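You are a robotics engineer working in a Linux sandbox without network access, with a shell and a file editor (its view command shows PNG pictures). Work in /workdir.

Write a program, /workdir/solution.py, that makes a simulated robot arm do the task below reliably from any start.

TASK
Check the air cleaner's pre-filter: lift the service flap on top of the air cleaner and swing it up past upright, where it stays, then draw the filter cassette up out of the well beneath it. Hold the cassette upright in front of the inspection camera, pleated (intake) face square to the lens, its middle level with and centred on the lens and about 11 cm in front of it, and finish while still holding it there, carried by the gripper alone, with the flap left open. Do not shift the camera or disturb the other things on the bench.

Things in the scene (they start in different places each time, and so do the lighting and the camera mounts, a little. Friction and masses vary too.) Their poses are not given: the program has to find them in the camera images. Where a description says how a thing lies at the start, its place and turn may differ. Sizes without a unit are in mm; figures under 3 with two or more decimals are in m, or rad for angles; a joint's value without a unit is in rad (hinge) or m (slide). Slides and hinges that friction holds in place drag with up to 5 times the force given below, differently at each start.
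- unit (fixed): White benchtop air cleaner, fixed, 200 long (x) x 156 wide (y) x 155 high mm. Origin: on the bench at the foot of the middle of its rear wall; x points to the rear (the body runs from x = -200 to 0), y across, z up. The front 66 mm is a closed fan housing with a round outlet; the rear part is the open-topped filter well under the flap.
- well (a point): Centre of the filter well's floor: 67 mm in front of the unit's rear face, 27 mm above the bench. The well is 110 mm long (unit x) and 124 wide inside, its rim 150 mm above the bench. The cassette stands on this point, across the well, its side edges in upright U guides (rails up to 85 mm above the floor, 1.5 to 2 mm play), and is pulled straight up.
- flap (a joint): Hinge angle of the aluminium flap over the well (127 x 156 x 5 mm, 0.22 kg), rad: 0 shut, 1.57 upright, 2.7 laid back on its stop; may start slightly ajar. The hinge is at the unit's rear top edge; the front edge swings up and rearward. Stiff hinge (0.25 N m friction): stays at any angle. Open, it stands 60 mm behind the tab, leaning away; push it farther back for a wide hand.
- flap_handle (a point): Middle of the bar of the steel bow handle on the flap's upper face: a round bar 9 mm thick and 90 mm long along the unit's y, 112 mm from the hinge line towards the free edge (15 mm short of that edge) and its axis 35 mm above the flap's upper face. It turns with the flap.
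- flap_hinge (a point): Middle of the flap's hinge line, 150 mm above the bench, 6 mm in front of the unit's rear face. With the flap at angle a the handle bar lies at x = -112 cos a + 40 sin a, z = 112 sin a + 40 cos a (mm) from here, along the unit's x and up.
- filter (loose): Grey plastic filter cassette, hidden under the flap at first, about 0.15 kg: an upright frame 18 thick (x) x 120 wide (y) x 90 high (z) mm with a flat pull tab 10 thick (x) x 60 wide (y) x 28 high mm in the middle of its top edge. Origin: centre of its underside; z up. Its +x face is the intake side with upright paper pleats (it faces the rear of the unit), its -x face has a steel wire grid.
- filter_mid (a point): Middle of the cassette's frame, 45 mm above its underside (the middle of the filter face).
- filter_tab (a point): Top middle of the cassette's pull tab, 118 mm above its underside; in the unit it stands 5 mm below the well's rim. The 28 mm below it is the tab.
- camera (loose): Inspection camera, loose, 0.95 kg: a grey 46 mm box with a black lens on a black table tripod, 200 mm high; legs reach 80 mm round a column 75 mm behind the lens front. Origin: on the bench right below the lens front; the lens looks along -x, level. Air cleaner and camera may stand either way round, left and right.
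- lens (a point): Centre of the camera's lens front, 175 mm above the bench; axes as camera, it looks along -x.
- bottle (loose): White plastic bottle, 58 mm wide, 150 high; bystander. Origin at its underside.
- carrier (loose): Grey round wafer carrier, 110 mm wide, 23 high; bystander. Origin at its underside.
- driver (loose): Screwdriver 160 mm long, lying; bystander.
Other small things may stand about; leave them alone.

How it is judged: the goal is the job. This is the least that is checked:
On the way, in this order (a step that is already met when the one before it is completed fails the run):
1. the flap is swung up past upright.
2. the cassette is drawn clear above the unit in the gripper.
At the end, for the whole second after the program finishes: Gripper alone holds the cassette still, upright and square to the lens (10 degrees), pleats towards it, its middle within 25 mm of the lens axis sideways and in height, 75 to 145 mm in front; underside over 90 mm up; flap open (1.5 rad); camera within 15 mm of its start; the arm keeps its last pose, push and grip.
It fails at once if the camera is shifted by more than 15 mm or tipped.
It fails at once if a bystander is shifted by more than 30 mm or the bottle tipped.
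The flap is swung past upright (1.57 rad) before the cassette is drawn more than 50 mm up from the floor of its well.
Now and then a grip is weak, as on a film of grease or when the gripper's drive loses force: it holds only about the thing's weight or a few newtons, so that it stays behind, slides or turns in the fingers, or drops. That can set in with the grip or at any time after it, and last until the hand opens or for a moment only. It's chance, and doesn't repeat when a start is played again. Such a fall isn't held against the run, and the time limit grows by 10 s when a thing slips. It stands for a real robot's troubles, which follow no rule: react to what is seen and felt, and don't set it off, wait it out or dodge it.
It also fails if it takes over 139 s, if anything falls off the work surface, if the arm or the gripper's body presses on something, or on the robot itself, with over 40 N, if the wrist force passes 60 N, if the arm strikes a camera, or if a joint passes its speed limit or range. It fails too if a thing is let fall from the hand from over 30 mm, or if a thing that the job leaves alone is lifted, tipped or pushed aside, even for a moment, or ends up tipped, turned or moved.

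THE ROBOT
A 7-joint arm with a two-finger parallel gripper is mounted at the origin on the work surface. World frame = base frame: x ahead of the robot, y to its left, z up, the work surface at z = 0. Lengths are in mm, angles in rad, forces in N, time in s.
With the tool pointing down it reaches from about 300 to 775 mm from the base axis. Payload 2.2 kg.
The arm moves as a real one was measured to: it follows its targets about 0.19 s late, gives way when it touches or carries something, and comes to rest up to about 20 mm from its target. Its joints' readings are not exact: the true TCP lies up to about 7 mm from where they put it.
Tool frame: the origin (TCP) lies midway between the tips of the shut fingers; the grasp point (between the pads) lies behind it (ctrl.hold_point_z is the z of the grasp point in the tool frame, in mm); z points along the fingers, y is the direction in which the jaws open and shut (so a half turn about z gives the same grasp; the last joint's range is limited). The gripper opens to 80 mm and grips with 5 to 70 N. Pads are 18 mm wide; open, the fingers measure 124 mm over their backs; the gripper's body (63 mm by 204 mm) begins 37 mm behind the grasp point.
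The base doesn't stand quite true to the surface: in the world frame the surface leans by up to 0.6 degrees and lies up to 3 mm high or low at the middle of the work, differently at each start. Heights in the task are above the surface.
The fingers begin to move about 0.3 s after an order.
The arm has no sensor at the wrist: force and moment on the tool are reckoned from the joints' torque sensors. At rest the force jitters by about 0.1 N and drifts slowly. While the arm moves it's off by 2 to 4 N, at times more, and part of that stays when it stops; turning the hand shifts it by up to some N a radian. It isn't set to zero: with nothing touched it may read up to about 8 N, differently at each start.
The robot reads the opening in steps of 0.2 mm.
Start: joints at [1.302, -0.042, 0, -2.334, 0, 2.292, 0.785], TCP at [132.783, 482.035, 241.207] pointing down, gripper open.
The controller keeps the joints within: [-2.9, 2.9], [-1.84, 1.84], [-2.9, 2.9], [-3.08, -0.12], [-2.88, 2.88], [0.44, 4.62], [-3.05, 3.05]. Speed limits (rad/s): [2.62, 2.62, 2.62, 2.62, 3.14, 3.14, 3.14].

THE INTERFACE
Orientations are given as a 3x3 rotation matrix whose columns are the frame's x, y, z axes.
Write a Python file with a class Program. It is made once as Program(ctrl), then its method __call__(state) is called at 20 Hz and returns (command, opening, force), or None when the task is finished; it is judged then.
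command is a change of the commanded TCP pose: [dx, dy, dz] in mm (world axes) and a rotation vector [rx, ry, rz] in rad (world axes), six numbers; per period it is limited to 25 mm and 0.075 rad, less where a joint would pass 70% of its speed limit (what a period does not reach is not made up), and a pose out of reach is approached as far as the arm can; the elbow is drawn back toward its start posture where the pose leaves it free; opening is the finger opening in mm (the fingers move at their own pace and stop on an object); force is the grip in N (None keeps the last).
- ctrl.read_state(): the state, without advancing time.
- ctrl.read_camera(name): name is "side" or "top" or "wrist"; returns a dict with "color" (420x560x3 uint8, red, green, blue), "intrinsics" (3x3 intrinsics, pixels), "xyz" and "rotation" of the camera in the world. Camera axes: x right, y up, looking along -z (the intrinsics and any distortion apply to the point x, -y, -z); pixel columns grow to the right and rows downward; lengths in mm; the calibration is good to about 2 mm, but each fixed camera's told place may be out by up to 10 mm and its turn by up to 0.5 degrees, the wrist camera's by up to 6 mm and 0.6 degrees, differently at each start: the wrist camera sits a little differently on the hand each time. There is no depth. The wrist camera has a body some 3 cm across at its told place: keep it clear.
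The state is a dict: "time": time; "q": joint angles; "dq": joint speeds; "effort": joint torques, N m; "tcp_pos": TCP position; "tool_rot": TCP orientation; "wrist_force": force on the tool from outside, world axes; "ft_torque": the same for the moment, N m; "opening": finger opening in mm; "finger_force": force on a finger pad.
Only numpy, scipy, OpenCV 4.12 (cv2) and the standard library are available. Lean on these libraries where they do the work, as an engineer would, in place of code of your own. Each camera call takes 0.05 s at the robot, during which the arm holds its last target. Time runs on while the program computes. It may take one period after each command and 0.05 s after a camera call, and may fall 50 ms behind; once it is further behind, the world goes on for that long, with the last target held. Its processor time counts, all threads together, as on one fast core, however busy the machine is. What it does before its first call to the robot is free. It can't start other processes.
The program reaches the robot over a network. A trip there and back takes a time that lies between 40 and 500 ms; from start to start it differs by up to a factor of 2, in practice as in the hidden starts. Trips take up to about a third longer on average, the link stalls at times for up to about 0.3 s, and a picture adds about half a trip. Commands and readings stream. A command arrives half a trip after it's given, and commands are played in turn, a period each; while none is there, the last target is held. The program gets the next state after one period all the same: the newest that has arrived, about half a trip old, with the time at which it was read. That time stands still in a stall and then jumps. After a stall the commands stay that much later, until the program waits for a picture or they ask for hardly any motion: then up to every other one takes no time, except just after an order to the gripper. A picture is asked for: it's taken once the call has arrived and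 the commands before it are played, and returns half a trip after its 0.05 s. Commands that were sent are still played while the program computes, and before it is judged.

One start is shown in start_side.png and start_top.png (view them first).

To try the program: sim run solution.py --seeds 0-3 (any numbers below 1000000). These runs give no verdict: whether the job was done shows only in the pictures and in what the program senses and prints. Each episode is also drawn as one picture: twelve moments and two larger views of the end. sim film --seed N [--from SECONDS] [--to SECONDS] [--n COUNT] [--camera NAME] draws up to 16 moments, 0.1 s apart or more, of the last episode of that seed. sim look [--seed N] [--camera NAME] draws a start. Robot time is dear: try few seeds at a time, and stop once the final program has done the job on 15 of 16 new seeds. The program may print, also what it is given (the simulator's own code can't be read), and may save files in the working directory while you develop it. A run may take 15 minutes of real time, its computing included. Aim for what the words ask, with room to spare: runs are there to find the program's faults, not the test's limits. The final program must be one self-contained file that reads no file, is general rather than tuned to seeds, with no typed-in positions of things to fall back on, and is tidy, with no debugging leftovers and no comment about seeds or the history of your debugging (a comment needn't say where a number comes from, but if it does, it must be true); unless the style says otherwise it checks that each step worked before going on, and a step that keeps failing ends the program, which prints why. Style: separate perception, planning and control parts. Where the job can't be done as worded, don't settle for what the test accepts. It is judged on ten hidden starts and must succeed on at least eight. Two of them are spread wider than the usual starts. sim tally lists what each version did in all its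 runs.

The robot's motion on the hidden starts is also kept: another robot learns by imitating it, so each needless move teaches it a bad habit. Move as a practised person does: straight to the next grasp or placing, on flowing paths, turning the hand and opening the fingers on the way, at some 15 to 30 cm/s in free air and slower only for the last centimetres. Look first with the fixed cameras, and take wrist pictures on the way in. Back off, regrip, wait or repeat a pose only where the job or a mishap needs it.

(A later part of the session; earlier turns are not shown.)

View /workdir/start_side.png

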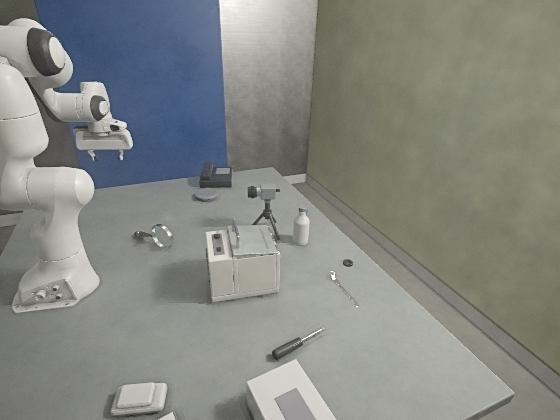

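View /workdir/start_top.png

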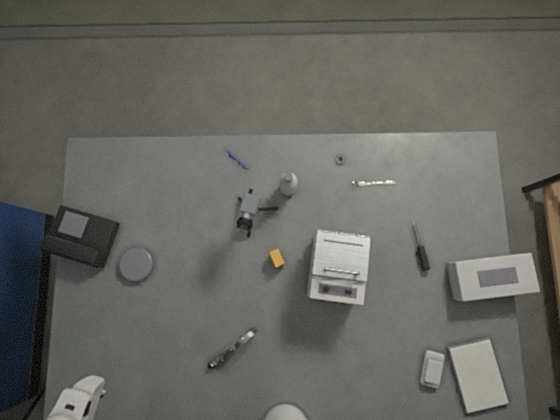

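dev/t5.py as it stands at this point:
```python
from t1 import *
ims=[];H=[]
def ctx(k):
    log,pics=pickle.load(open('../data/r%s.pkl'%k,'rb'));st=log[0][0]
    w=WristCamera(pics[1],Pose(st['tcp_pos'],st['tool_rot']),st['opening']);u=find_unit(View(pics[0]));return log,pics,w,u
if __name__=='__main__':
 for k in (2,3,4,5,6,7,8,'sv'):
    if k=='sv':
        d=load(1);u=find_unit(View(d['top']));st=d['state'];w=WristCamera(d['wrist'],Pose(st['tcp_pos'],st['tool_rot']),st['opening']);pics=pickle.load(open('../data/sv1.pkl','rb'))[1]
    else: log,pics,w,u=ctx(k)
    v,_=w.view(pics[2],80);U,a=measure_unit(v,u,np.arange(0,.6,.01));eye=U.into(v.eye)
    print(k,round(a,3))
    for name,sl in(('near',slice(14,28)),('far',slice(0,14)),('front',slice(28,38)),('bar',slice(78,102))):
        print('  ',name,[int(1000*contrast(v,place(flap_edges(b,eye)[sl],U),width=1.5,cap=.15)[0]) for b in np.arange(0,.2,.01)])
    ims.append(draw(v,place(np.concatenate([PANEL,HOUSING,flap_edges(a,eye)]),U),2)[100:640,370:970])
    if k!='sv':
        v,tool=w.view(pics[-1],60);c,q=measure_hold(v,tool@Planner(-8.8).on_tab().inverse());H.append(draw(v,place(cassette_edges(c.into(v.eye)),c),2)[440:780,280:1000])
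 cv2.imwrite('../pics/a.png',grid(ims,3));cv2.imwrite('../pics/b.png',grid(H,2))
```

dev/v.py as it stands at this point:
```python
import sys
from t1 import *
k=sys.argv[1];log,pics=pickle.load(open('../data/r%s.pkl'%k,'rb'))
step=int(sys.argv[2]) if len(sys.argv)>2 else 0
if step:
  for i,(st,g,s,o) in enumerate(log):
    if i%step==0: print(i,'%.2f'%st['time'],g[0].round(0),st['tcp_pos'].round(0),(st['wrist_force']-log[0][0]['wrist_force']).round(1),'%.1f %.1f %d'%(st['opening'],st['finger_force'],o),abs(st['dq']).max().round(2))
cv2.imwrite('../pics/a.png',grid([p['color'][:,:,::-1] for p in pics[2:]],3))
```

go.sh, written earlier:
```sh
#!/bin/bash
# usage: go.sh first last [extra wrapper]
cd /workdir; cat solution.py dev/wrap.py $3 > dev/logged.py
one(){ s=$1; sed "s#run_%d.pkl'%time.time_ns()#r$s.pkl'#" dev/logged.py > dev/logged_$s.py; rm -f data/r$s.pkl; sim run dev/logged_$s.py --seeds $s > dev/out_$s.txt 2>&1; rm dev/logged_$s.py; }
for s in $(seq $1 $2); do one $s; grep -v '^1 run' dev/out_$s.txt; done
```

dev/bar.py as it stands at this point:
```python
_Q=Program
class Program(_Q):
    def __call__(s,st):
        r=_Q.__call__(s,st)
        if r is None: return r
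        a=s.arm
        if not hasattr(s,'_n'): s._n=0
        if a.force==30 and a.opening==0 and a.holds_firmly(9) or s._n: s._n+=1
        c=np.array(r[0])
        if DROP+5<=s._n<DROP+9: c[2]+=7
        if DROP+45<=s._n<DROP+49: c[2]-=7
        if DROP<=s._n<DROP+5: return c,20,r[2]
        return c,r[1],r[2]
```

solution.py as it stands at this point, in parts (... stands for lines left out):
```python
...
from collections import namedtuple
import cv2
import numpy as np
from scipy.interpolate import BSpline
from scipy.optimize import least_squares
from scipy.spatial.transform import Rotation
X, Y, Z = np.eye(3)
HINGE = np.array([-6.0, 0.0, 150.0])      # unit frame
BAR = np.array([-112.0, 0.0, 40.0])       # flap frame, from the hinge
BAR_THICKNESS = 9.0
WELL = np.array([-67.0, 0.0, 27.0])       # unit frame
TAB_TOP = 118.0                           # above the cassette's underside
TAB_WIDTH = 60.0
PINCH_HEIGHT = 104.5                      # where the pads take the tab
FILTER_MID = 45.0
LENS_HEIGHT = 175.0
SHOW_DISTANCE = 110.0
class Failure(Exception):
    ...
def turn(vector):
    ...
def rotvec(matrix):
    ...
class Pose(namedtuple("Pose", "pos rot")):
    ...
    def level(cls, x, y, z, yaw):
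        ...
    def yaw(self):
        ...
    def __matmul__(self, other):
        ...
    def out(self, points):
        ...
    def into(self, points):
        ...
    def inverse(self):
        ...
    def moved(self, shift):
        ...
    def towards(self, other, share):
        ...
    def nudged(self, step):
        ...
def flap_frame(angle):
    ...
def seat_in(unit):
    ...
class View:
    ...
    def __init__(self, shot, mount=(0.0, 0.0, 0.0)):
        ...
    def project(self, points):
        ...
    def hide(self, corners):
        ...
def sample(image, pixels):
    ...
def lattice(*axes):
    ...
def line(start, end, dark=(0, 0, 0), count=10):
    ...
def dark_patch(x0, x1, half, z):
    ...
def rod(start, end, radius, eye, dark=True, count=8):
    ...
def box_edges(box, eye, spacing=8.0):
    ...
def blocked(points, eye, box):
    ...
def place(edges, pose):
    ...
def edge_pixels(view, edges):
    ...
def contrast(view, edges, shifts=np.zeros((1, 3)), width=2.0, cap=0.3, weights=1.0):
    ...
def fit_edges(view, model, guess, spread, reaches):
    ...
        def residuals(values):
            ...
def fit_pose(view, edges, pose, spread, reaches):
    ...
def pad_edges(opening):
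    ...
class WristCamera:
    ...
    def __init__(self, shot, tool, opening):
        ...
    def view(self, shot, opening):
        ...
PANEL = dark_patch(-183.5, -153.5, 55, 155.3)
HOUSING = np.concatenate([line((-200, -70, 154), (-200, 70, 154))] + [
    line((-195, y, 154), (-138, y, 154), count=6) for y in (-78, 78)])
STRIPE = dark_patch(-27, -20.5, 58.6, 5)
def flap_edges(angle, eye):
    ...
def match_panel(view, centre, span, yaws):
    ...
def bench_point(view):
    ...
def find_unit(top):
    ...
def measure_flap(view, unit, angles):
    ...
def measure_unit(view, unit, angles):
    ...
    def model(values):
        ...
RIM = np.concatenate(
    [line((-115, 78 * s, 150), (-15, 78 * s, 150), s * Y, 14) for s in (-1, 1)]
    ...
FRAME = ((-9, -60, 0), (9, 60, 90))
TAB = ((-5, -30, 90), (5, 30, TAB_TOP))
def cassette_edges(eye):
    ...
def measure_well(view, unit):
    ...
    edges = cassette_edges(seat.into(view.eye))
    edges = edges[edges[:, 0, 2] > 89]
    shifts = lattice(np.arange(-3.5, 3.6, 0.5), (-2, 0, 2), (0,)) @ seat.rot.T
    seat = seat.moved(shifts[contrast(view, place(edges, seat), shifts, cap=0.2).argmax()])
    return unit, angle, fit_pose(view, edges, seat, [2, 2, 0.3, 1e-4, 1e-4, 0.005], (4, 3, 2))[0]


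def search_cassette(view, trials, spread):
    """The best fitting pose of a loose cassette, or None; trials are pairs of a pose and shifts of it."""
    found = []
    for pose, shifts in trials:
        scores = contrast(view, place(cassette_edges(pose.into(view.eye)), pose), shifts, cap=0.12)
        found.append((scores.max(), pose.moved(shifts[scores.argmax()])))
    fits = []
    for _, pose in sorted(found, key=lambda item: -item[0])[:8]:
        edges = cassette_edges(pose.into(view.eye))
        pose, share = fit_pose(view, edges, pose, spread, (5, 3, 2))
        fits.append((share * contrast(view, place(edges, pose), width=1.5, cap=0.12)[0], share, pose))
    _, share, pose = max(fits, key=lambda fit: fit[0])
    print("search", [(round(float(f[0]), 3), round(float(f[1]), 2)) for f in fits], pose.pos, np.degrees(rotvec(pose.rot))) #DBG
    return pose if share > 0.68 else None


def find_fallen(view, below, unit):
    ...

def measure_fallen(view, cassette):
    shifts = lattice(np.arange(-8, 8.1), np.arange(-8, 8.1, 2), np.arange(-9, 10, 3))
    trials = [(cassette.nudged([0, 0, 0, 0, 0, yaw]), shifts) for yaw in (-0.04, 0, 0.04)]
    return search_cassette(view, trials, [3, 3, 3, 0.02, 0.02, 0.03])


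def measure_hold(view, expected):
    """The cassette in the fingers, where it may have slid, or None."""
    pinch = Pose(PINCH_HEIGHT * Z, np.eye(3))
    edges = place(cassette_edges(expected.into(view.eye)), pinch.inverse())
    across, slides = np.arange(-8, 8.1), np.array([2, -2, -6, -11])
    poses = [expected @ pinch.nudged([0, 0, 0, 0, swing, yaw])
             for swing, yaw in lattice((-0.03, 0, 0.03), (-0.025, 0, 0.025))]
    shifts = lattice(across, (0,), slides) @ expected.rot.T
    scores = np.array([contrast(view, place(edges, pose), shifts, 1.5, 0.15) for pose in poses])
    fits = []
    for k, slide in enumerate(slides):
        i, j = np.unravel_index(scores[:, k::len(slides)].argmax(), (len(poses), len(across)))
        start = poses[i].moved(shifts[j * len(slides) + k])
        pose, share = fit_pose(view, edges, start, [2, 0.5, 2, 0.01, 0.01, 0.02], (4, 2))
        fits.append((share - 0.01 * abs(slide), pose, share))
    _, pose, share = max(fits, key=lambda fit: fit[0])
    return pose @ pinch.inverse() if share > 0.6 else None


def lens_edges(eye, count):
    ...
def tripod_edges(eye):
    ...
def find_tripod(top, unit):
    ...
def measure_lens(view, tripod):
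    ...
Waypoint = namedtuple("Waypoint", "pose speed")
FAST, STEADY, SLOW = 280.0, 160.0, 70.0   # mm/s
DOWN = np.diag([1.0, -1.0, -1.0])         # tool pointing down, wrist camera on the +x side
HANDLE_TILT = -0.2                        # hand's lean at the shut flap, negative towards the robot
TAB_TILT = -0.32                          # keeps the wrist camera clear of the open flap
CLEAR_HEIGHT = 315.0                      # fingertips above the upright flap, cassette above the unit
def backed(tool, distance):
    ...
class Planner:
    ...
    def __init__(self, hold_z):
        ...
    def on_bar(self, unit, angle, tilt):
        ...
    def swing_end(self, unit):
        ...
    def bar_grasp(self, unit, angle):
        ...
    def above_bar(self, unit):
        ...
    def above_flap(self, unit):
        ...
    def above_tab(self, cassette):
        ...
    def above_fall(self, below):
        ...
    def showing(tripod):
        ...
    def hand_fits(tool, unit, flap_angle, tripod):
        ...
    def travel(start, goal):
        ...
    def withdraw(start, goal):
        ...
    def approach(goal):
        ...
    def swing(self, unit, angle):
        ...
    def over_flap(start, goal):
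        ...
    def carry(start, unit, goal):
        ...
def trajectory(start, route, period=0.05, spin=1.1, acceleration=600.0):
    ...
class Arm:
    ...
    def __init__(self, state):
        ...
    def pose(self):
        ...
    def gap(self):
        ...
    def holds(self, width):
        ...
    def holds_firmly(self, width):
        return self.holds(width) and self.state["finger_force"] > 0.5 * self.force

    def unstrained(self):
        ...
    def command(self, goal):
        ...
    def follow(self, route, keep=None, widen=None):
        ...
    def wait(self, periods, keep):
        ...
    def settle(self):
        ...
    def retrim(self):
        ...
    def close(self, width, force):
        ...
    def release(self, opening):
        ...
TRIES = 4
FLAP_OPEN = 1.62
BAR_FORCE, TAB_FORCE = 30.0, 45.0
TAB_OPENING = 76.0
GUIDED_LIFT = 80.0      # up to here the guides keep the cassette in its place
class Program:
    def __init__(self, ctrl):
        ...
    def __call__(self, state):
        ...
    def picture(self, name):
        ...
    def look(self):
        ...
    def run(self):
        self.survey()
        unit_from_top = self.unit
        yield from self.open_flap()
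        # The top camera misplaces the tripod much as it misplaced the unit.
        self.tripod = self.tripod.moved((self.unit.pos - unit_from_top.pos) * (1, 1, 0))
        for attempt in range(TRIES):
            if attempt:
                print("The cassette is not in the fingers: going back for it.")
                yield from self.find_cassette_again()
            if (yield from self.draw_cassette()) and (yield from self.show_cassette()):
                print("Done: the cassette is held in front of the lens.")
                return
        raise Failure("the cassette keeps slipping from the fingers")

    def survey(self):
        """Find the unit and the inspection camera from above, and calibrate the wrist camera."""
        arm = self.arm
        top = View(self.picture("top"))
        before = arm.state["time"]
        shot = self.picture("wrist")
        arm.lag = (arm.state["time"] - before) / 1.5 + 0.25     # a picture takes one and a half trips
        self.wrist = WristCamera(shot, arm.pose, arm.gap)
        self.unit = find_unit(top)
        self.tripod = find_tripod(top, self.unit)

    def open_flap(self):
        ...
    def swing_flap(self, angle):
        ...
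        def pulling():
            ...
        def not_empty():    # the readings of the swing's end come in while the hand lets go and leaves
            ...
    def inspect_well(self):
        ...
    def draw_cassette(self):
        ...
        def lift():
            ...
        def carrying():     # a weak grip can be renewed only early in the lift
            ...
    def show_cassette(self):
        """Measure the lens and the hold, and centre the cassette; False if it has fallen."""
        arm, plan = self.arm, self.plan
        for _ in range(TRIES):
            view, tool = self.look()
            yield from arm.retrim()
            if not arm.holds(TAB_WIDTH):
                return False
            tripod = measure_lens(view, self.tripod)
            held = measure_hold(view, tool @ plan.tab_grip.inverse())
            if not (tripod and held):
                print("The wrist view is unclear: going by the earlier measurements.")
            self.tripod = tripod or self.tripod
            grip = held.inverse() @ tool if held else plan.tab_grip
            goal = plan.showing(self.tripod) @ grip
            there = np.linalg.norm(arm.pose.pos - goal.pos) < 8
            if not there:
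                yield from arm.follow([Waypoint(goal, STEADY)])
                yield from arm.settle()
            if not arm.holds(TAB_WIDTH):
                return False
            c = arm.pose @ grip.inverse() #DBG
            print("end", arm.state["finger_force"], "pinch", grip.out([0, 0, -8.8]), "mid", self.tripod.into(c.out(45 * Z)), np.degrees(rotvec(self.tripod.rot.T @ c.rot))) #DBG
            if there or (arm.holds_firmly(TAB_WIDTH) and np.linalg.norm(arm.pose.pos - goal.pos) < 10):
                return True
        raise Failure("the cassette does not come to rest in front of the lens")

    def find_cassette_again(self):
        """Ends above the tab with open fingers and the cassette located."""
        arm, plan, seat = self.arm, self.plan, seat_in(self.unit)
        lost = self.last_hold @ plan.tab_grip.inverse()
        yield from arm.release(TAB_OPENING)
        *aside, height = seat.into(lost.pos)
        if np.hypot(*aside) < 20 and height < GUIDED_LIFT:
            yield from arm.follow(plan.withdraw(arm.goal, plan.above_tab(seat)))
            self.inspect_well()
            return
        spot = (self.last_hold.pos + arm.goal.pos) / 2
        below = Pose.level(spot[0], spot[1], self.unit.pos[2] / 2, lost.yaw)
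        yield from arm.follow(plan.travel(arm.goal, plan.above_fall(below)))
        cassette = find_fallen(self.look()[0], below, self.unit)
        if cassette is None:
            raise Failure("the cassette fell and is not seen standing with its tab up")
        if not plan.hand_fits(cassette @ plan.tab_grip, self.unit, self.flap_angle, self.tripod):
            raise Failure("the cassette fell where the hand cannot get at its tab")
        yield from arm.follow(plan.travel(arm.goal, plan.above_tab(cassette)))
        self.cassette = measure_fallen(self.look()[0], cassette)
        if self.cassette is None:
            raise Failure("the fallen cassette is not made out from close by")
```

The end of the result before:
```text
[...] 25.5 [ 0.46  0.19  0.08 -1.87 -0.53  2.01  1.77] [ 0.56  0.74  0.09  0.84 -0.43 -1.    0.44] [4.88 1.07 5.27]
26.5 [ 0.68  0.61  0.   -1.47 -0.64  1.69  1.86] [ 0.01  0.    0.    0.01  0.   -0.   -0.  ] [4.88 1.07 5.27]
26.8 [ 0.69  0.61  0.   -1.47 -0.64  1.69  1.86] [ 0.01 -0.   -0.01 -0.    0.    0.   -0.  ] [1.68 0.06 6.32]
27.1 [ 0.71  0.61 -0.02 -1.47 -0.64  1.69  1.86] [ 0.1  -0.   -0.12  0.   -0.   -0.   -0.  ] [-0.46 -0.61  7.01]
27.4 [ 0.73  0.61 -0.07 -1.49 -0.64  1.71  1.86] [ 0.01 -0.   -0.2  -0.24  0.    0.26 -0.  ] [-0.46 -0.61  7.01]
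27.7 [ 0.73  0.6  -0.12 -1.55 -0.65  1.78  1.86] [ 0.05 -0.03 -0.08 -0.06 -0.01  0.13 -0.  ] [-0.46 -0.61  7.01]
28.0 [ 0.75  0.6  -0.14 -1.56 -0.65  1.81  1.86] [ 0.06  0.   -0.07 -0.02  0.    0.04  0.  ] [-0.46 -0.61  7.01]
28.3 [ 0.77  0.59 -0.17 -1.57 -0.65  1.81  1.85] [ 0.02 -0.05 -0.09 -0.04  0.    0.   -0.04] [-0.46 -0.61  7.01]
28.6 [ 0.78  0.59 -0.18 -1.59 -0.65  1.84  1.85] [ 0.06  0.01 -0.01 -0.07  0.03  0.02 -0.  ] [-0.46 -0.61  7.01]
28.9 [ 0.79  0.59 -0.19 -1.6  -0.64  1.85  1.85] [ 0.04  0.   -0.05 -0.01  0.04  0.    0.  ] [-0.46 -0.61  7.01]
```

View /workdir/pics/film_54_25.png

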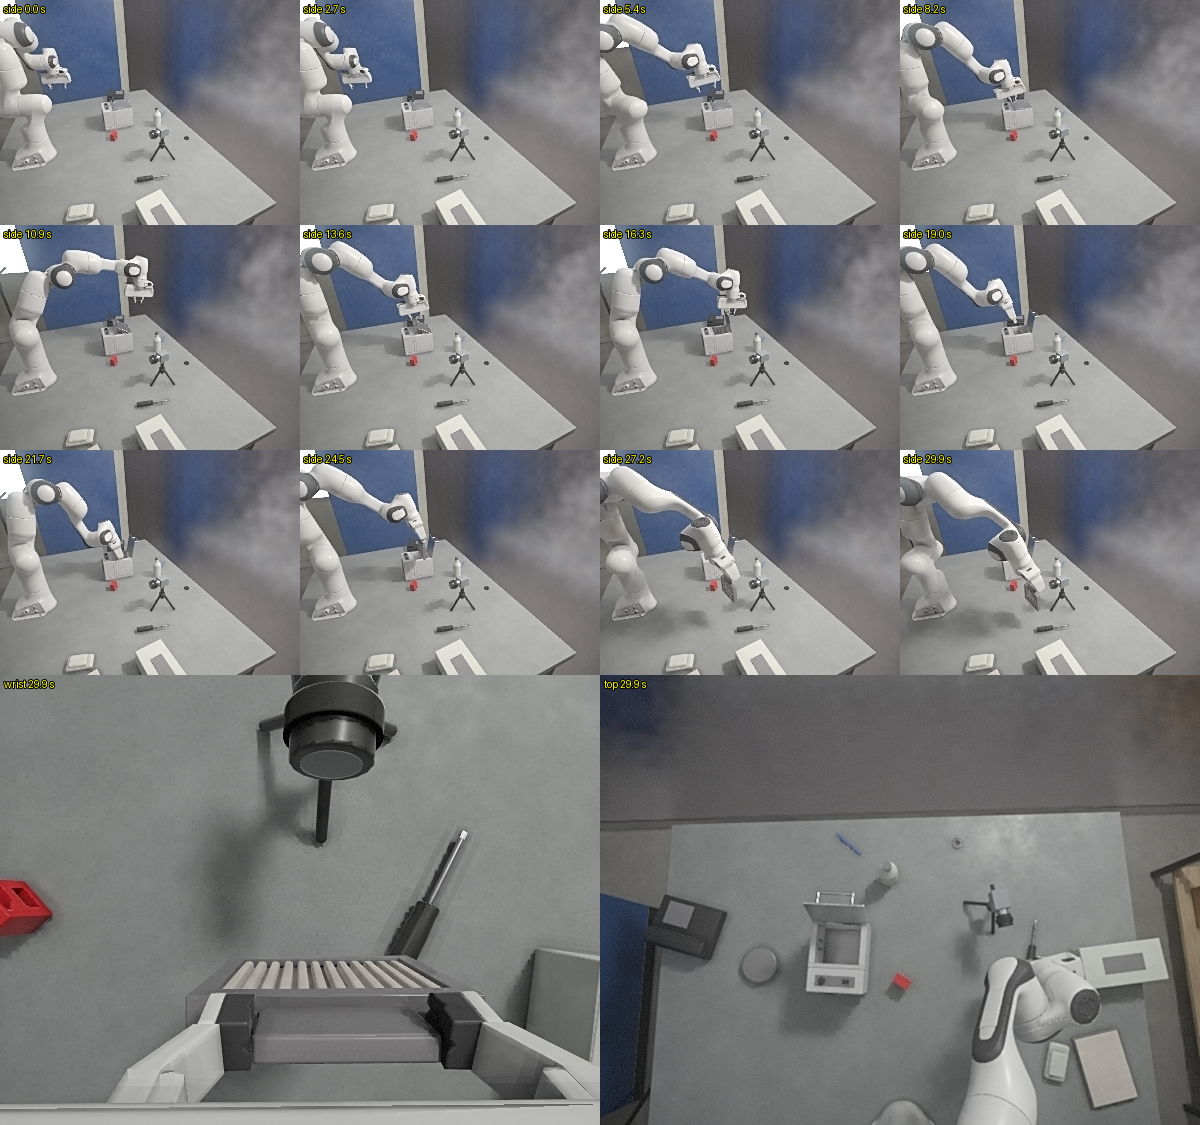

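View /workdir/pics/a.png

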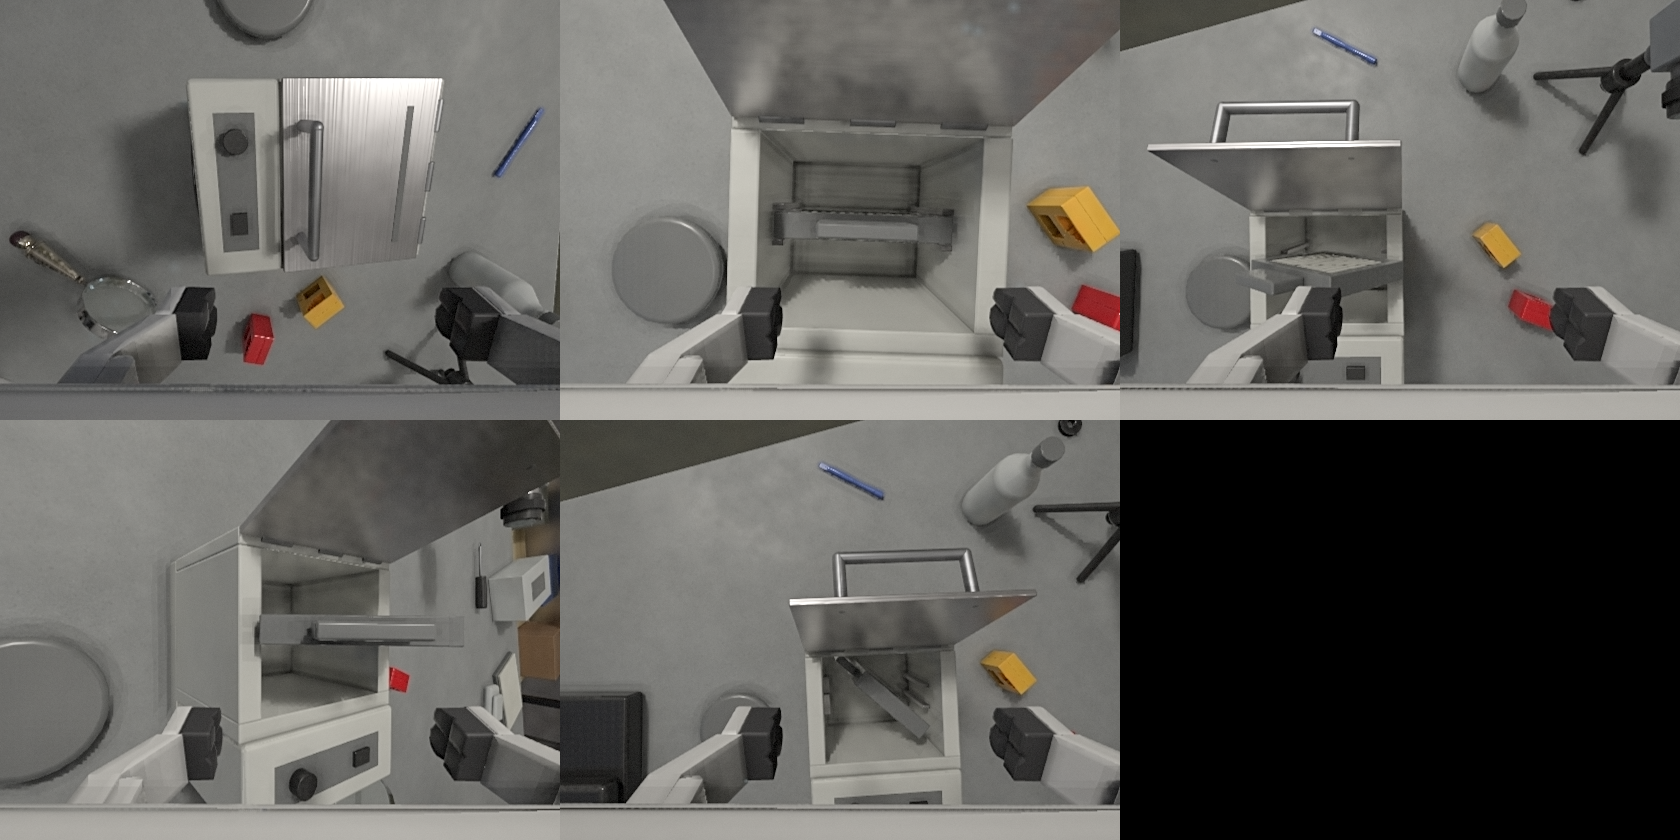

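```bash
cd /workdir/dev; cat > t10.py <<'E'
from t5 import *
log,pics,w,u=ctx(21);U,a=measure_unit(w.view(pics[2],80)[0],u,np.arange(0,.45,.01));U=measure_well(w.view(pics[3],76)[0],U)[0]
ims=[]
shifts = lattice(np.arange(-18, 19, 3), np.arange(-48, 49, 4), np.arange(0, 150, 7)) @ U.rot.T
trials = [(seat_in(U).nudged([0, 0, 0, roll, 0, yaw]), shifts) for roll, yaw in lattice(np.arange(-1.1, 1.11, 0.1), (-0.08, 0, 0.08))]
for j in (4,5,6):
    v,_=w.view(pics[j],76);c=search_cassette(v,trials,[3,3,4,.03,.03,.04])
    ims.append(draw(v,place(cassette_edges(c.into(v.eye)),c),2) if c else draw(v,RIM,2))
cv2.imwrite('../pics/a.png',grid([m[200:750,150:1000] for m in ims],2))
import glob
for f in sorted(glob.glob('../data/r*.pkl')):
    log,_=pickle.load(open(f,'rb'));F=np.array([l[0]['finger_force'] for l in log if l[3]==0 and abs(l[0]['opening']-59.6)<.6][2:]);print(f[8:-4],F.min().round(1) if len(F) else '',end='; ')
E
python3 t10.py
```

View /workdir/pics/a.png

```text
search [(0.067, 0.73), (0.068, 0.74), (0.065, 0.74), (0.062, 0.68), (0.052, 0.62), (0.061, 0.69), (0.049, 0.59), (0.057, 0.67)] [566.04 230.38  31.85] [-49.9    6.57  -7.5 ]
search [(0.097, 0.9), (0.095, 0.91), (0.062, 0.71), (0.036, 0.49), (0.037, 0.5), (0.042, 0.56), (0.063, 0.74), (0.07, 0.77)] [582.02 262.93 116.06] [ 56.74  -7.63 -16.75]
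search [(0.047, 0.64), (0.044, 0.58), (0.046, 0.63), (0.049, 0.66), (0.04, 0.58), (0.046, 0.65), (0.04, 0.6), (0.045, 0.62)] [580.3  216.09  52.83] [ -0.83   0.73 -20.33]
r0 39.9; r1 45.0; r10 45.0; r11 44.9; r12 45.0; r13 45.0; r14 44.9; r15 44.9; r16 45.0; r17 44.9; r18 45.0; r19 10.4; r2 39.9; r20 0.0; r21 5.9; r22 44.8; r23 4.2; r24 45.0; r25 23.1; r26 45.0; r3 39.9; r4 6.6; r5 39.9; r6 40.0; r7 40.0; r8 7.9; r9 44.9;
```

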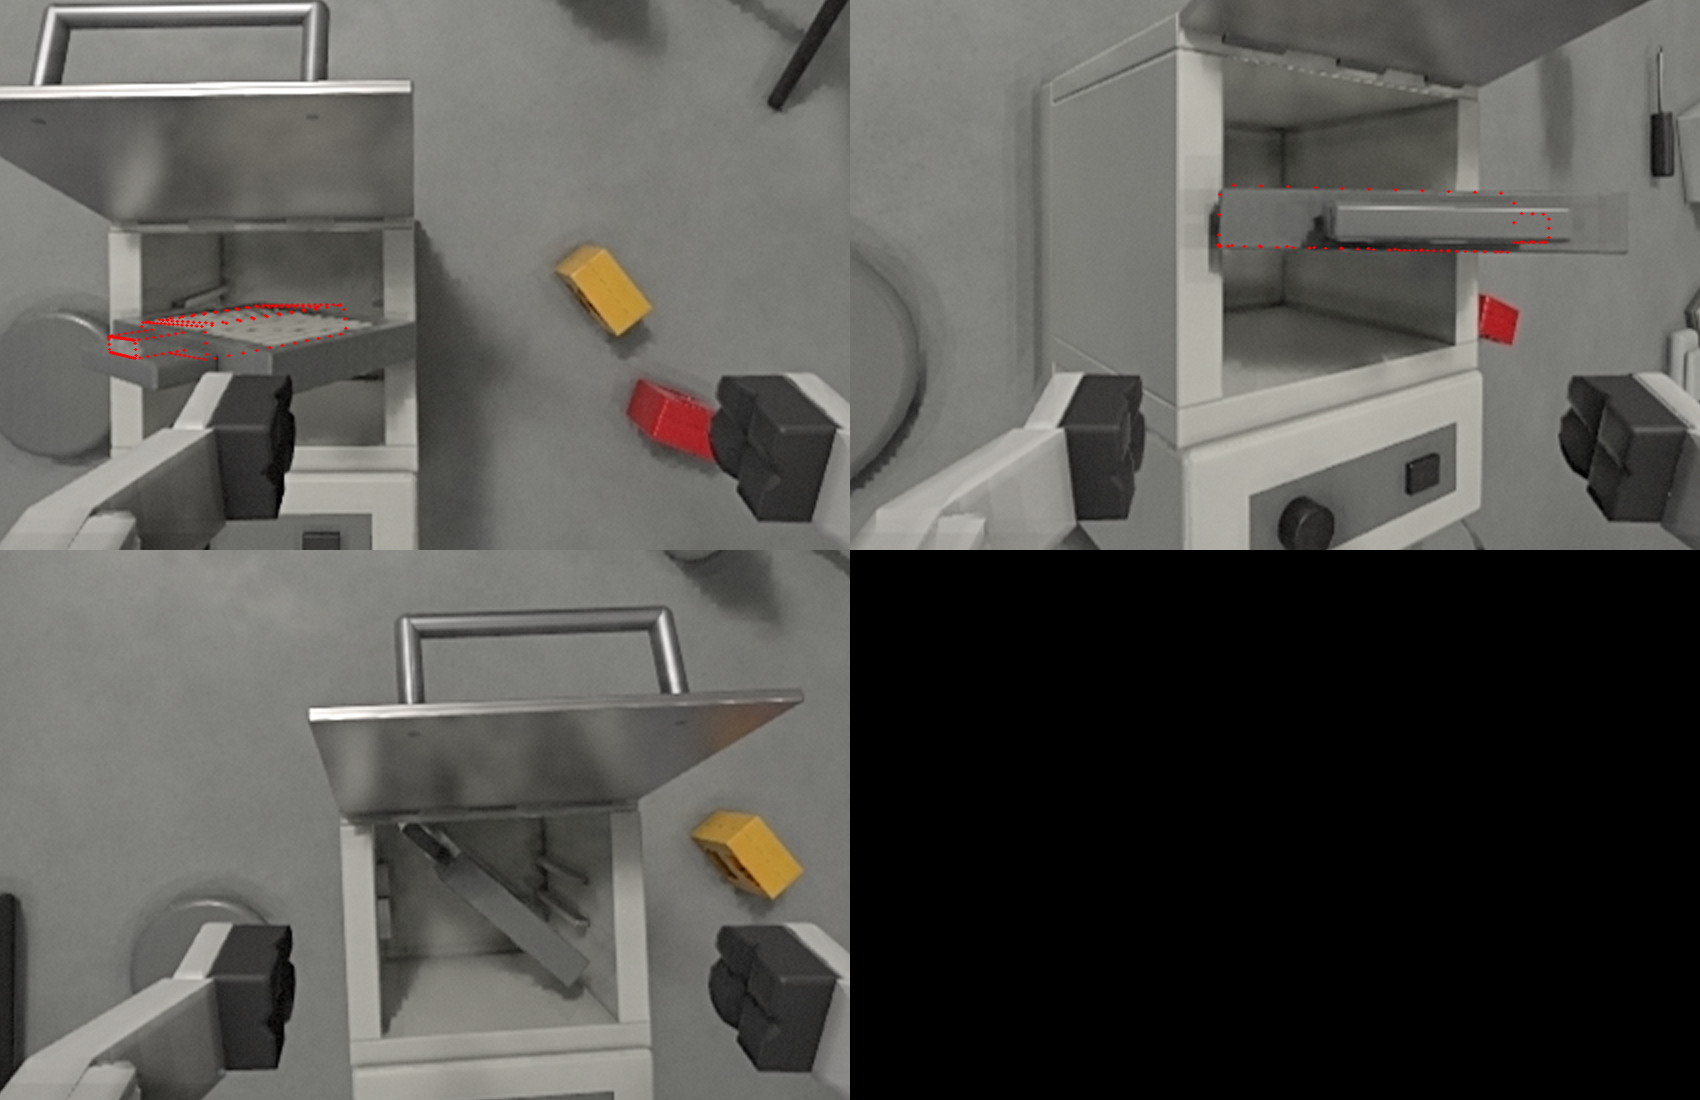

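```bash
cd /workdir; python3 - <<'E'
s=open('solution.py').read()
def rep(a,b):
    global s
    assert a in s,a
    s=s.replace(a,b)
def between(a,b,new):
    global s
    i=s.index(a);j=s.index(b,i) if b else len(s);s=s[:i]+new+s[j:]
between('def search_cassette','def measure_hold','''def search_cassette(view, poses, shifts):
    """The best fit of an upright cassette among the poses and shifts of them, or None."""
    found = []
    for pose in poses:
        scores = contrast(view, place(cassette_edges(pose.into(view.eye)), pose), shifts, cap=0.12)
        found.append((scores.max(), pose.moved(shifts[scores.argmax()])))
    fits = []
    for _, pose in sorted(found, key=lambda item: -item[0])[:8]:
        edges = cassette_edges(pose.into(view.eye))
        pose, share = fit_pose(view, edges, pose, [3, 3, 3, 0.01, 0.01, 0.04], (5, 3, 2))
        fits.append((share * contrast(view, place(edges, pose), width=1.5, cap=0.12)[0], share, pose))
    _, share, pose = max(fits, key=lambda fit: fit[0])
    print("search", [(round(float(f[0]), 3), round(float(f[1]), 2)) for f in fits], pose.pos, np.degrees(rotvec(pose.rot))) #DBG
    return pose if share > 0.68 else None


def find_standing(view, below, unit):
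    """A fallen cassette that stands on the bench somewhere near the pose below, or None."""
    view.hide(unit.out(lattice((-205, 5), (-83, 83), (0, 160))))
    poses = [below.nudged([0, y, 0, 0, 0, yaw])
             for y, yaw in lattice(np.arange(-160, 161, 80), np.arange(-0.5, 0.51, 0.07))]
    return search_cassette(view, poses, lattice(np.arange(-48, 49, 3), np.arange(-40, 41, 4), (0,)) @ below.rot.T)


def confirm_cassette(view, expected):
    """The upright cassette within a few millimetres of where it is expected, or None."""
    poses = [expected.nudged([0, 0, 0, 0, 0, yaw]) for yaw in (-0.04, 0, 0.04)]
    return search_cassette(view, poses, lattice(np.arange(-6, 6.1), np.arange(-8, 8.1, 2), np.arange(-6, 7, 3)))


''')
rep('> 0.5 * self.force','> 0.8 * self.force')
between('    def find_cassette_again',None,'''    def find_cassette_again(self):
        """Ends above the tab with open fingers and the cassette located."""
        arm, plan, seat = self.arm, self.plan, seat_in(self.unit)
        lost = self.last_hold @ plan.tab_grip.inverse()
        *aside, height = seat.into(lost.pos)
        yield from arm.release(TAB_OPENING)
        if np.hypot(*aside) < 20:
            if height > GUIDED_LIFT:
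                yield from arm.follow(plan.travel(arm.goal, plan.above_fall(seat.moved(-WELL[2] * Z))))
                if confirm_cassette(self.look()[0], seat) is None:
                    raise Failure("the cassette fell and did not drop back into its guides")
            route = plan.travel if height > GUIDED_LIFT else plan.withdraw
            yield from arm.follow(route(arm.goal, plan.above_tab(seat)))
            self.inspect_well()
            return
        spot = (self.last_hold.pos + arm.goal.pos) / 2
        below = Pose.level(spot[0], spot[1], 0, lost.yaw)
        yield from arm.follow(plan.travel(arm.goal, plan.above_fall(below)))
        cassette = find_standing(self.look()[0], below, self.unit)
        if cassette is None:
            raise Failure("the cassette fell and is not seen standing on the bench")
        if not plan.hand_fits(cassette @ plan.tab_grip, self.unit, self.flap_angle, self.tripod):
            raise Failure("the cassette fell where the hand cannot get at its tab")
        yield from arm.follow(plan.travel(arm.goal, plan.above_tab(cassette)))
        self.cassette = confirm_cassette(self.look()[0], cassette)
        if self.cassette is None:
            raise Failure("the fallen cassette is not made out from close by")
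''')
rep('''            c = arm.pose @ grip.inverse() #DBG
            print("end", arm.state["finger_force"], "pinch", grip.out([0, 0, -8.8]), "mid", self.tripod.into(c.out(45 * Z)), np.degrees(rotvec(self.tripod.rot.T @ c.rot))) #DBG
''','''            self.cassette = arm.pose @ grip.inverse()
''')
rep('''                print("Done: the cassette is held in front of the lens.")
                return
''','''                self.report()
                return
''')
rep('''    def survey(self):''','''    def report(self):
        x, y, z = self.tripod.into(self.cassette.out(FILTER_MID * Z)) - LENS_HEIGHT * Z
        skew = np.degrees(np.linalg.norm(rotvec(self.tripod.rot.T @ self.cassette.rot)))
        print(f"Done: flap at {self.flap_angle:.2f} rad; cassette {-x:.0f} mm before the lens, {y:.0f} mm aside, "
              f"{z:.0f} mm up, {skew:.1f} degrees off square, held with {self.arm.state['finger_force']:.0f} N.")

    def survey(self):''')
open('solution.py','w').write(s)
E
cd dev; for p in "27 16" "28 72"; do set -- $p; (echo "DROP=$2"; cat drop.py) > d.py; ./go.sh $1 $1 dev/d.py; done; (echo "DROP=22"; cat bar.py) > d.py; sed -i 's/DROP+5<=s._n<DROP+9/DROP<=s._n<DROP+4/; s/if DROP<=s._n<DROP+5: return c,20,r\[2\]/if DROP-8<=s._n<DROP-3 and r[1]==0: return c,14,r[2]/' d.py;  ./go.sh 29 29 dev/d.py
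```

```text
seed 27: ran (22.38 s, 0.48 s of it while the program computed)
  peaks (forces smoothed over 0.04 s; joint_speed as a share of its limit): {'wrist_N': 16.77, 'joint_speed': 0.5}
  printed:
    unit [ 642.13 -185.1     4.13] [-0.   -0.01 -0.11] 0.09926019971975145 0.7333333333333334
    bar True 8.398 [-1.85 -0.53 -0.71]
    well [ 641.08 -180.95    4.15] 1.8549999999999973 [-67.87  -0.53  26.93]
    tab True 59.526999999999994 [-0.61  1.76  2.08]
    The cassette is not in the fingers: going back for it.
    search [(0.029, 0.48), (0.029, 0.48), (0.029, 0.48)] [ 580.88 -176.58   29.28] [ 0.22  0.08 -6.22]
    Stopped: the cassette fell and did not drop back into its guides
       grip 7.93 firm gap 8.4 f 30.0 z 195
seed 27 drawn, picture: /workdir/pics/film_57_27.png
seed 28: ran (37.24 s, 0.98 s of it while the program computed)
  peaks (forces smoothed over 0.04 s; joint_speed as a share of its limit): {'wrist_N': 13.07, 'joint_speed': 0.56}
  printed:
    unit [639.67 231.24   7.45] [ 0.   -0.   -0.29] -0.00226148973060776 0.7777999999999999
    bar True 8.398 [-4.27 -0.03  0.35]
    well [637.58 233.17   7.14] 1.8099999999999976 [-66.91   0.04  26.86]
    tab True 59.526999999999994 [-0.71 -1.45  3.46]
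    The cassette is not in the fingers: going back for it.
    search [(0.078, 0.85), (0.07, 0.81), (0.079, 0.87), (0.078, 0.84), (0.043, 0.6), (0.047, 0.65), (0.047, 0.64), (0.035, 0.59)] [ 359.48 -228.96   -2.23] [-0.91  1.4  10.65]
    search [(0.082, 0.83), (0.077, 0.79), (0.073, 0.8)] [ 357.03 -226.29   -0.79] [-0.31  1.37  9.61]
    tab True 59.526999999999994 [1.79 1.29 1.31]
    The grip on the tab is not sound: taking it again.
    tab True 59.526999999999994 [5.2  0.15 2.93]
    Done: flap at 1.81 rad; cassette 112 mm before the lens, -0 mm aside, 2 mm up, 0.5 degrees off square, held with 45 N.
       grip 7.28 firm gap 8.4 f 30.0 z 188
       grip 28.01 weak gap 60.0 f 7.0 z 97
       grip 28.10 - gap 60.0 f 6.1 z 97
seed 28 drawn, picture: /workdir/pics/film_58_28.png
seed 29: ran (24.23 s, 0.72 s of it while the program computed)
  peaks (forces smoothed over 0.04 s; joint_speed as a share of its limit): {'wrist_N': 13.31, 'joint_speed': 0.56}
  printed:
    unit [591.88 201.69   1.8 ] [-0.   -0.   -0.14] 0.09442808638422769 0.7333333333333332
    bar True 8.398 [-3.36 -1.7  -1.4 ]
    The flap is not known to be open: looking at it from above.
    unit [589.93 198.55  -3.8 ] [-0.   -0.   -0.14] 1.733623601493094 0.7333333333333332
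    well [588.82 205.52   1.29] 1.7199999999999982 [-66.75  -0.29  26.96]
    tab True 59.526999999999994 [ 1.37 -1.35  3.24]
    Done: flap at 1.72 rad; cassette 110 mm before the lens, 0 mm aside, -0 mm up, 0.1 degrees off square, held with 45 N.
       grip 6.94 firm gap 8.4 f 30.0 z 192
       grip 8.43 weak gap 10.6 f 3.6 z 250
       grip 8.63 - gap 14.1 f 4.1 z 261
       grip 16.05 none gap 76.1 f 0.1 z 128
       grip 16.22 none gap 76.1 f 0.3 z 127
       grip 16.46 firm gap 59.5 f 45.0 z 127
seed 29 drawn, picture: /workdir/pics/film_59_29.png
```

View /workdir/pics/film_57_27.png

```bash
cd /workdir/dev; python3 v.py 28 2 | awk '$2>27.3 && $2<32.5'
```

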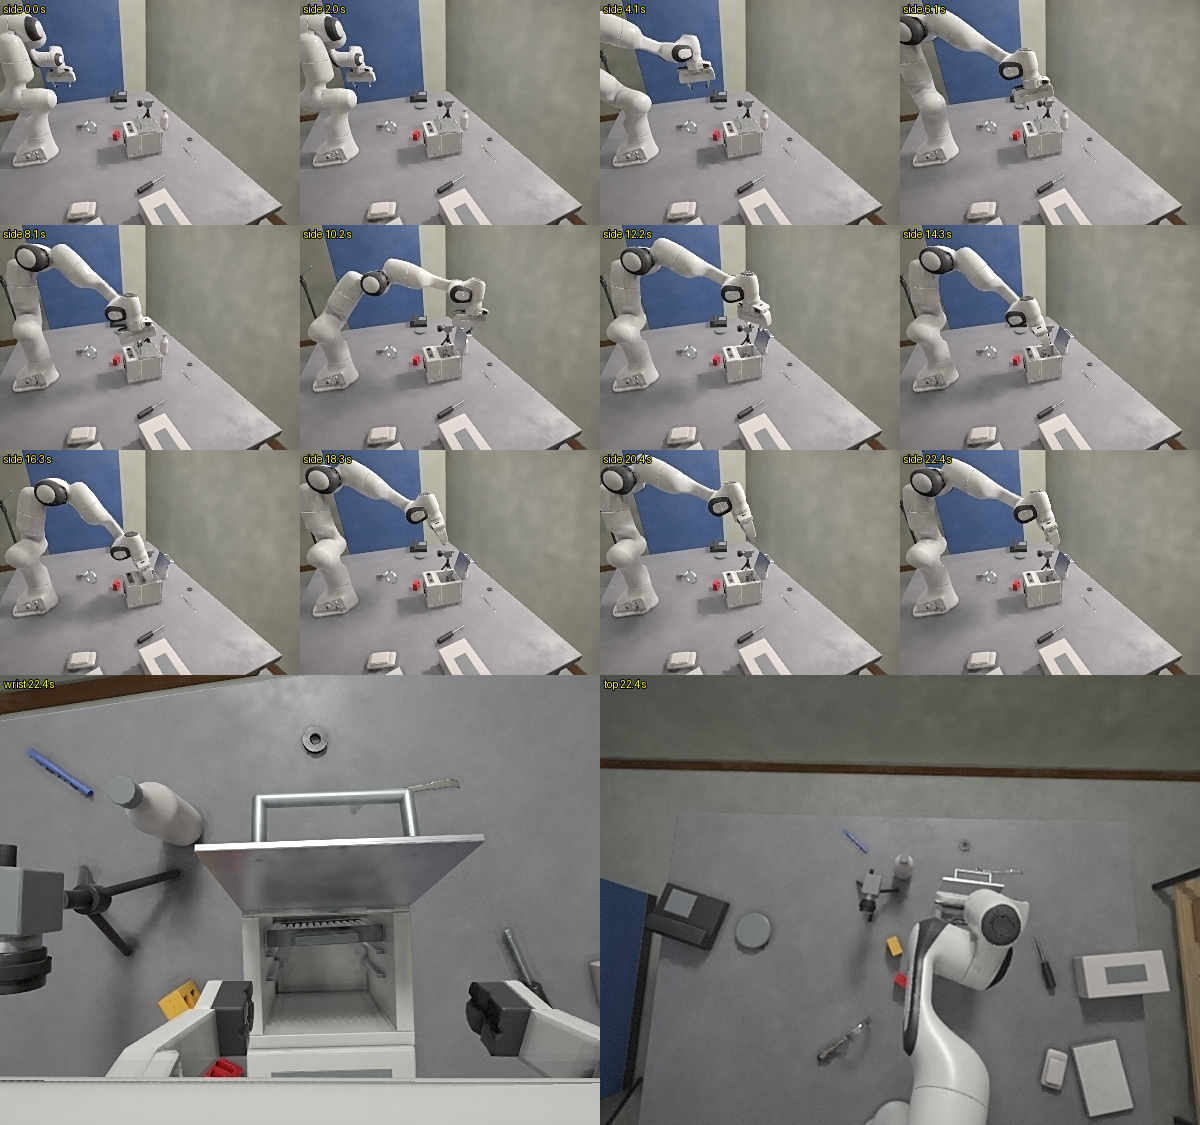

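```text
406 27.36 [ 362. -225.   95.] [ 361. -223.  102.] [-2.   0.   0.3] 76.1 0.0 0 0.26
408 27.46 [ 362. -225.   95.] [ 363. -222.   98.] [-2.1  0.3 -0.1] 76.1 0.0 0 0.17
410 27.56 [ 362. -225.   95.] [ 364. -223.   97.] [-1.9  0.3  0.5] 75.8 0.1 0 0.16
412 27.61 [ 362. -225.   95.] [ 364. -223.   97.] [-1.7  0.3  0.7] 73.4 0.0 0 0.17
414 27.71 [ 362. -225.   95.] [ 364. -224.   97.] [-1.7  0.5  0.7] 64.5 0.0 0 0.16
416 27.83 [ 362. -225.   98.] [ 364. -224.   97.] [-2.7  1.7  3.1] 59.5 44.9 0 0.14
418 27.94 [ 362. -225.  104.] [ 365. -224.   97.] [-1.4  0.6  1. ] 59.8 33.7 0 0.14
420 28.06 [ 362. -225.  107.] [ 365. -225.   97.] [-1.6  1.1  1.1] 60.0 6.2 0 0.13
422 28.15 [ 362. -225.  107.] [ 365. -224.   96.] [-1.7  1.1  1.2] 60.0 6.1 76 0.13
424 28.25 [ 362. -225.  107.] [ 365. -224.   96.] [-1.5  1.1  1.3] 60.0 6.1 76 0.12
426 28.36 [ 362. -225.  107.] [ 365. -224.   96.] [-1.5  1.1  1.5] 60.0 6.1 76 0.12
428 28.43 [ 362. -225.  107.] [ 365. -224.   96.] [-1.5  1.2  1.7] 60.0 6.1 76 0.11
430 28.52 [ 362. -225.  107.] [ 365. -224.   96.] [-1.6  1.3  1.4] 60.0 6.1 76 0.1
432 28.63 [ 362. -225.  107.] [ 365. -225.   97.] [-2.1  1.7 -0.1] 60.0 6.0 76 0.27
434 28.73 [ 362. -225.  107.] [ 365. -227.   98.] [-1.3  1.5 -0.6] 60.0 6.1 76 0.27
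436 28.83 [ 362. -225.  107.] [ 366. -229.  100.] [-0.8  1.8 -0.1] 60.0 6.1 76 0.09
438 28.95 [ 362. -225.  107.] [ 367. -230.  101.] [-1.   1.8 -0.3] 60.0 6.1 76 0.06
440 29.06 [ 362. -225.  107.] [ 367. -230.  101.] [-0.8  1.6  0.3] 66.2 0.0 76 0.08
442 29.16 [ 362. -225.  106.] [ 367. -230.  102.] [-0.8  1.7  0.1] 74.1 0.0 76 0.08
444 29.26 [ 362. -225.  101.] [ 367. -230.  102.] [-0.6  1.6  0.1] 75.8 0.0 76 0.08
446 29.35 [ 362. -225.   96.] [ 367. -230.  102.] [-0.7  1.6  0.3] 76.1 0.0 76 0.08
448 29.46 [ 362. -225.   95.] [ 367. -230.  102.] [-0.6  1.6  0.3] 76.1 0.0 0 0.08
450 29.53 [ 362. -225.   95.] [ 367. -230.  102.] [-0.7  1.6  0.2] 76.1 0.0 0 0.07
452 29.63 [ 362. -225.   95.] [ 367. -230.  102.] [-0.7  1.6  0.4] 76.1 0.0 0 0.07
454 29.69 [ 362. -225.   95.] [ 367. -230.  102.] [-0.6  1.6  0.5] 76.1 0.0 0 0.07
456 29.86 [ 362. -225.   95.] [ 367. -230.  102.] [-0.7  1.5  0.4] 76.1 0.0 0 0.07
458 29.94 [ 362. -225.   95.] [ 367. -229.  102.] [-0.7  1.5  0.4] 76.1 0.0 0 0.08
460 30.05 [ 362. -225.   95.] [ 368. -229.  101.] [-0.7  1.3  0.4] 76.1 0.0 0 0.15
462 30.14 [ 362. -225.   95.] [ 368. -227.  101.] [-0.5  0.8  0.3] 76.1 0.0 0 0.15
464 30.25 [ 362. -225.   95.] [ 368. -226.   99.] [-0.2  0.8  0. ] 76.1 0.0 0 0.09
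466 30.35 [ 362. -225.   95.] [ 367. -226.   99.] [-0.3  0.7  0. ] 76.1 0.0 0 0.07
468 30.45 [ 362. -225.   95.] [ 367. -226.   98.] [-0.3  0.7 -0.1] 70.6 0.0 0 0.06
470 30.52 [ 362. -225.   95.] [ 367. -226.   98.] [ 0.   0.4 -0.3] 63.5 0.2 0 0.06
472 30.60 [ 362. -225.   98.] [ 367. -226.   98.] [-0.2  1.1  0.4] 59.5 45.0 0 0.06
474 30.68 [ 362. -225.  105.] [ 367. -226.   98.] [-0.3  0.8  0. ] 59.5 45.0 0 0.06
476 30.83 [ 362. -225.  112.] [ 367. -226.   98.] [-0.5  1.   0.4] 59.5 45.0 0 0.05
478 30.93 [ 362. -225.  120.] [ 367. -226.   98.] [-0.6  1.   0.3] 59.5 45.0 0 0.05
480 31.05 [ 362. -225.  128.] [ 367. -226.   98.] [-0.6  1.   0.2] 59.5 45.0 0 0.05
482 31.14 [ 362. -225.  137.] [ 367. -226.   98.] [-0.6  1.   0.2] 59.5 45.0 0 0.05
484 31.25 [ 362. -225.  146.] [ 367. -226.   98.] [-0.7  1.   0.1] 59.5 45.0 0 0.05
486 31.36 [ 362. -225.  157.] [ 367. -226.   98.] [-0.6  1.2  0.4] 59.5 45.0 0 0.04
488 31.46 [ 362. -225.  169.] [ 367. -227.   98.] [-0.4  1.1 -1.2] 59.5 45.0 0 0.13
490 31.56 [ 361. -225.  181.] [ 368. -228.   99.] [-0.5  1.1 -1.9] 59.5 45.0 0 0.38
492 31.66 [ 361. -225.  195.] [ 369. -230.  102.] [-0.5  1.2 -2.2] 59.5 45.0 0 0.5
494 31.74 [ 361. -225.  210.] [ 371. -232.  106.] [-0.4  0.1 -1.7] 59.5 45.0 0 0.53
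496 31.86 [ 361. -225.  225.] [ 373. -233.  115.] [-0.2 -0.6 -1.3] 59.5 45.0 0 0.56
498 31.96 [ 361. -225.  241.] [ 374. -233.  124.] [-0.6  0.7 -1.4] 59.5 45.0 0 0.57
500 32.06 [ 361. -228.  256.] [ 375. -233.  133.] [-0.4  0.9 -1.5] 59.5 45.0 0 0.57
502 32.16 [ 362. -235.  271.] [ 375. -233.  144.] [-0.7  0.9 -0.9] 59.5 45.0 0 0.55
504 32.25 [ 363. -249.  283.] [ 375. -233.  154.] [-1.1  0.5 -1.9] 59.5 45.0 0 0.53
506 32.36 [ 366. -268.  289.] [ 375. -233.  168.] [-0.8  0.8 -1.9] 59.5 45.0 0 0.49
508 32.43 [ 370. -280.  284.] [ 375. -233.  178.] [-1.2  0.5 -2. ] 59.5 45.0 0 0.45
```

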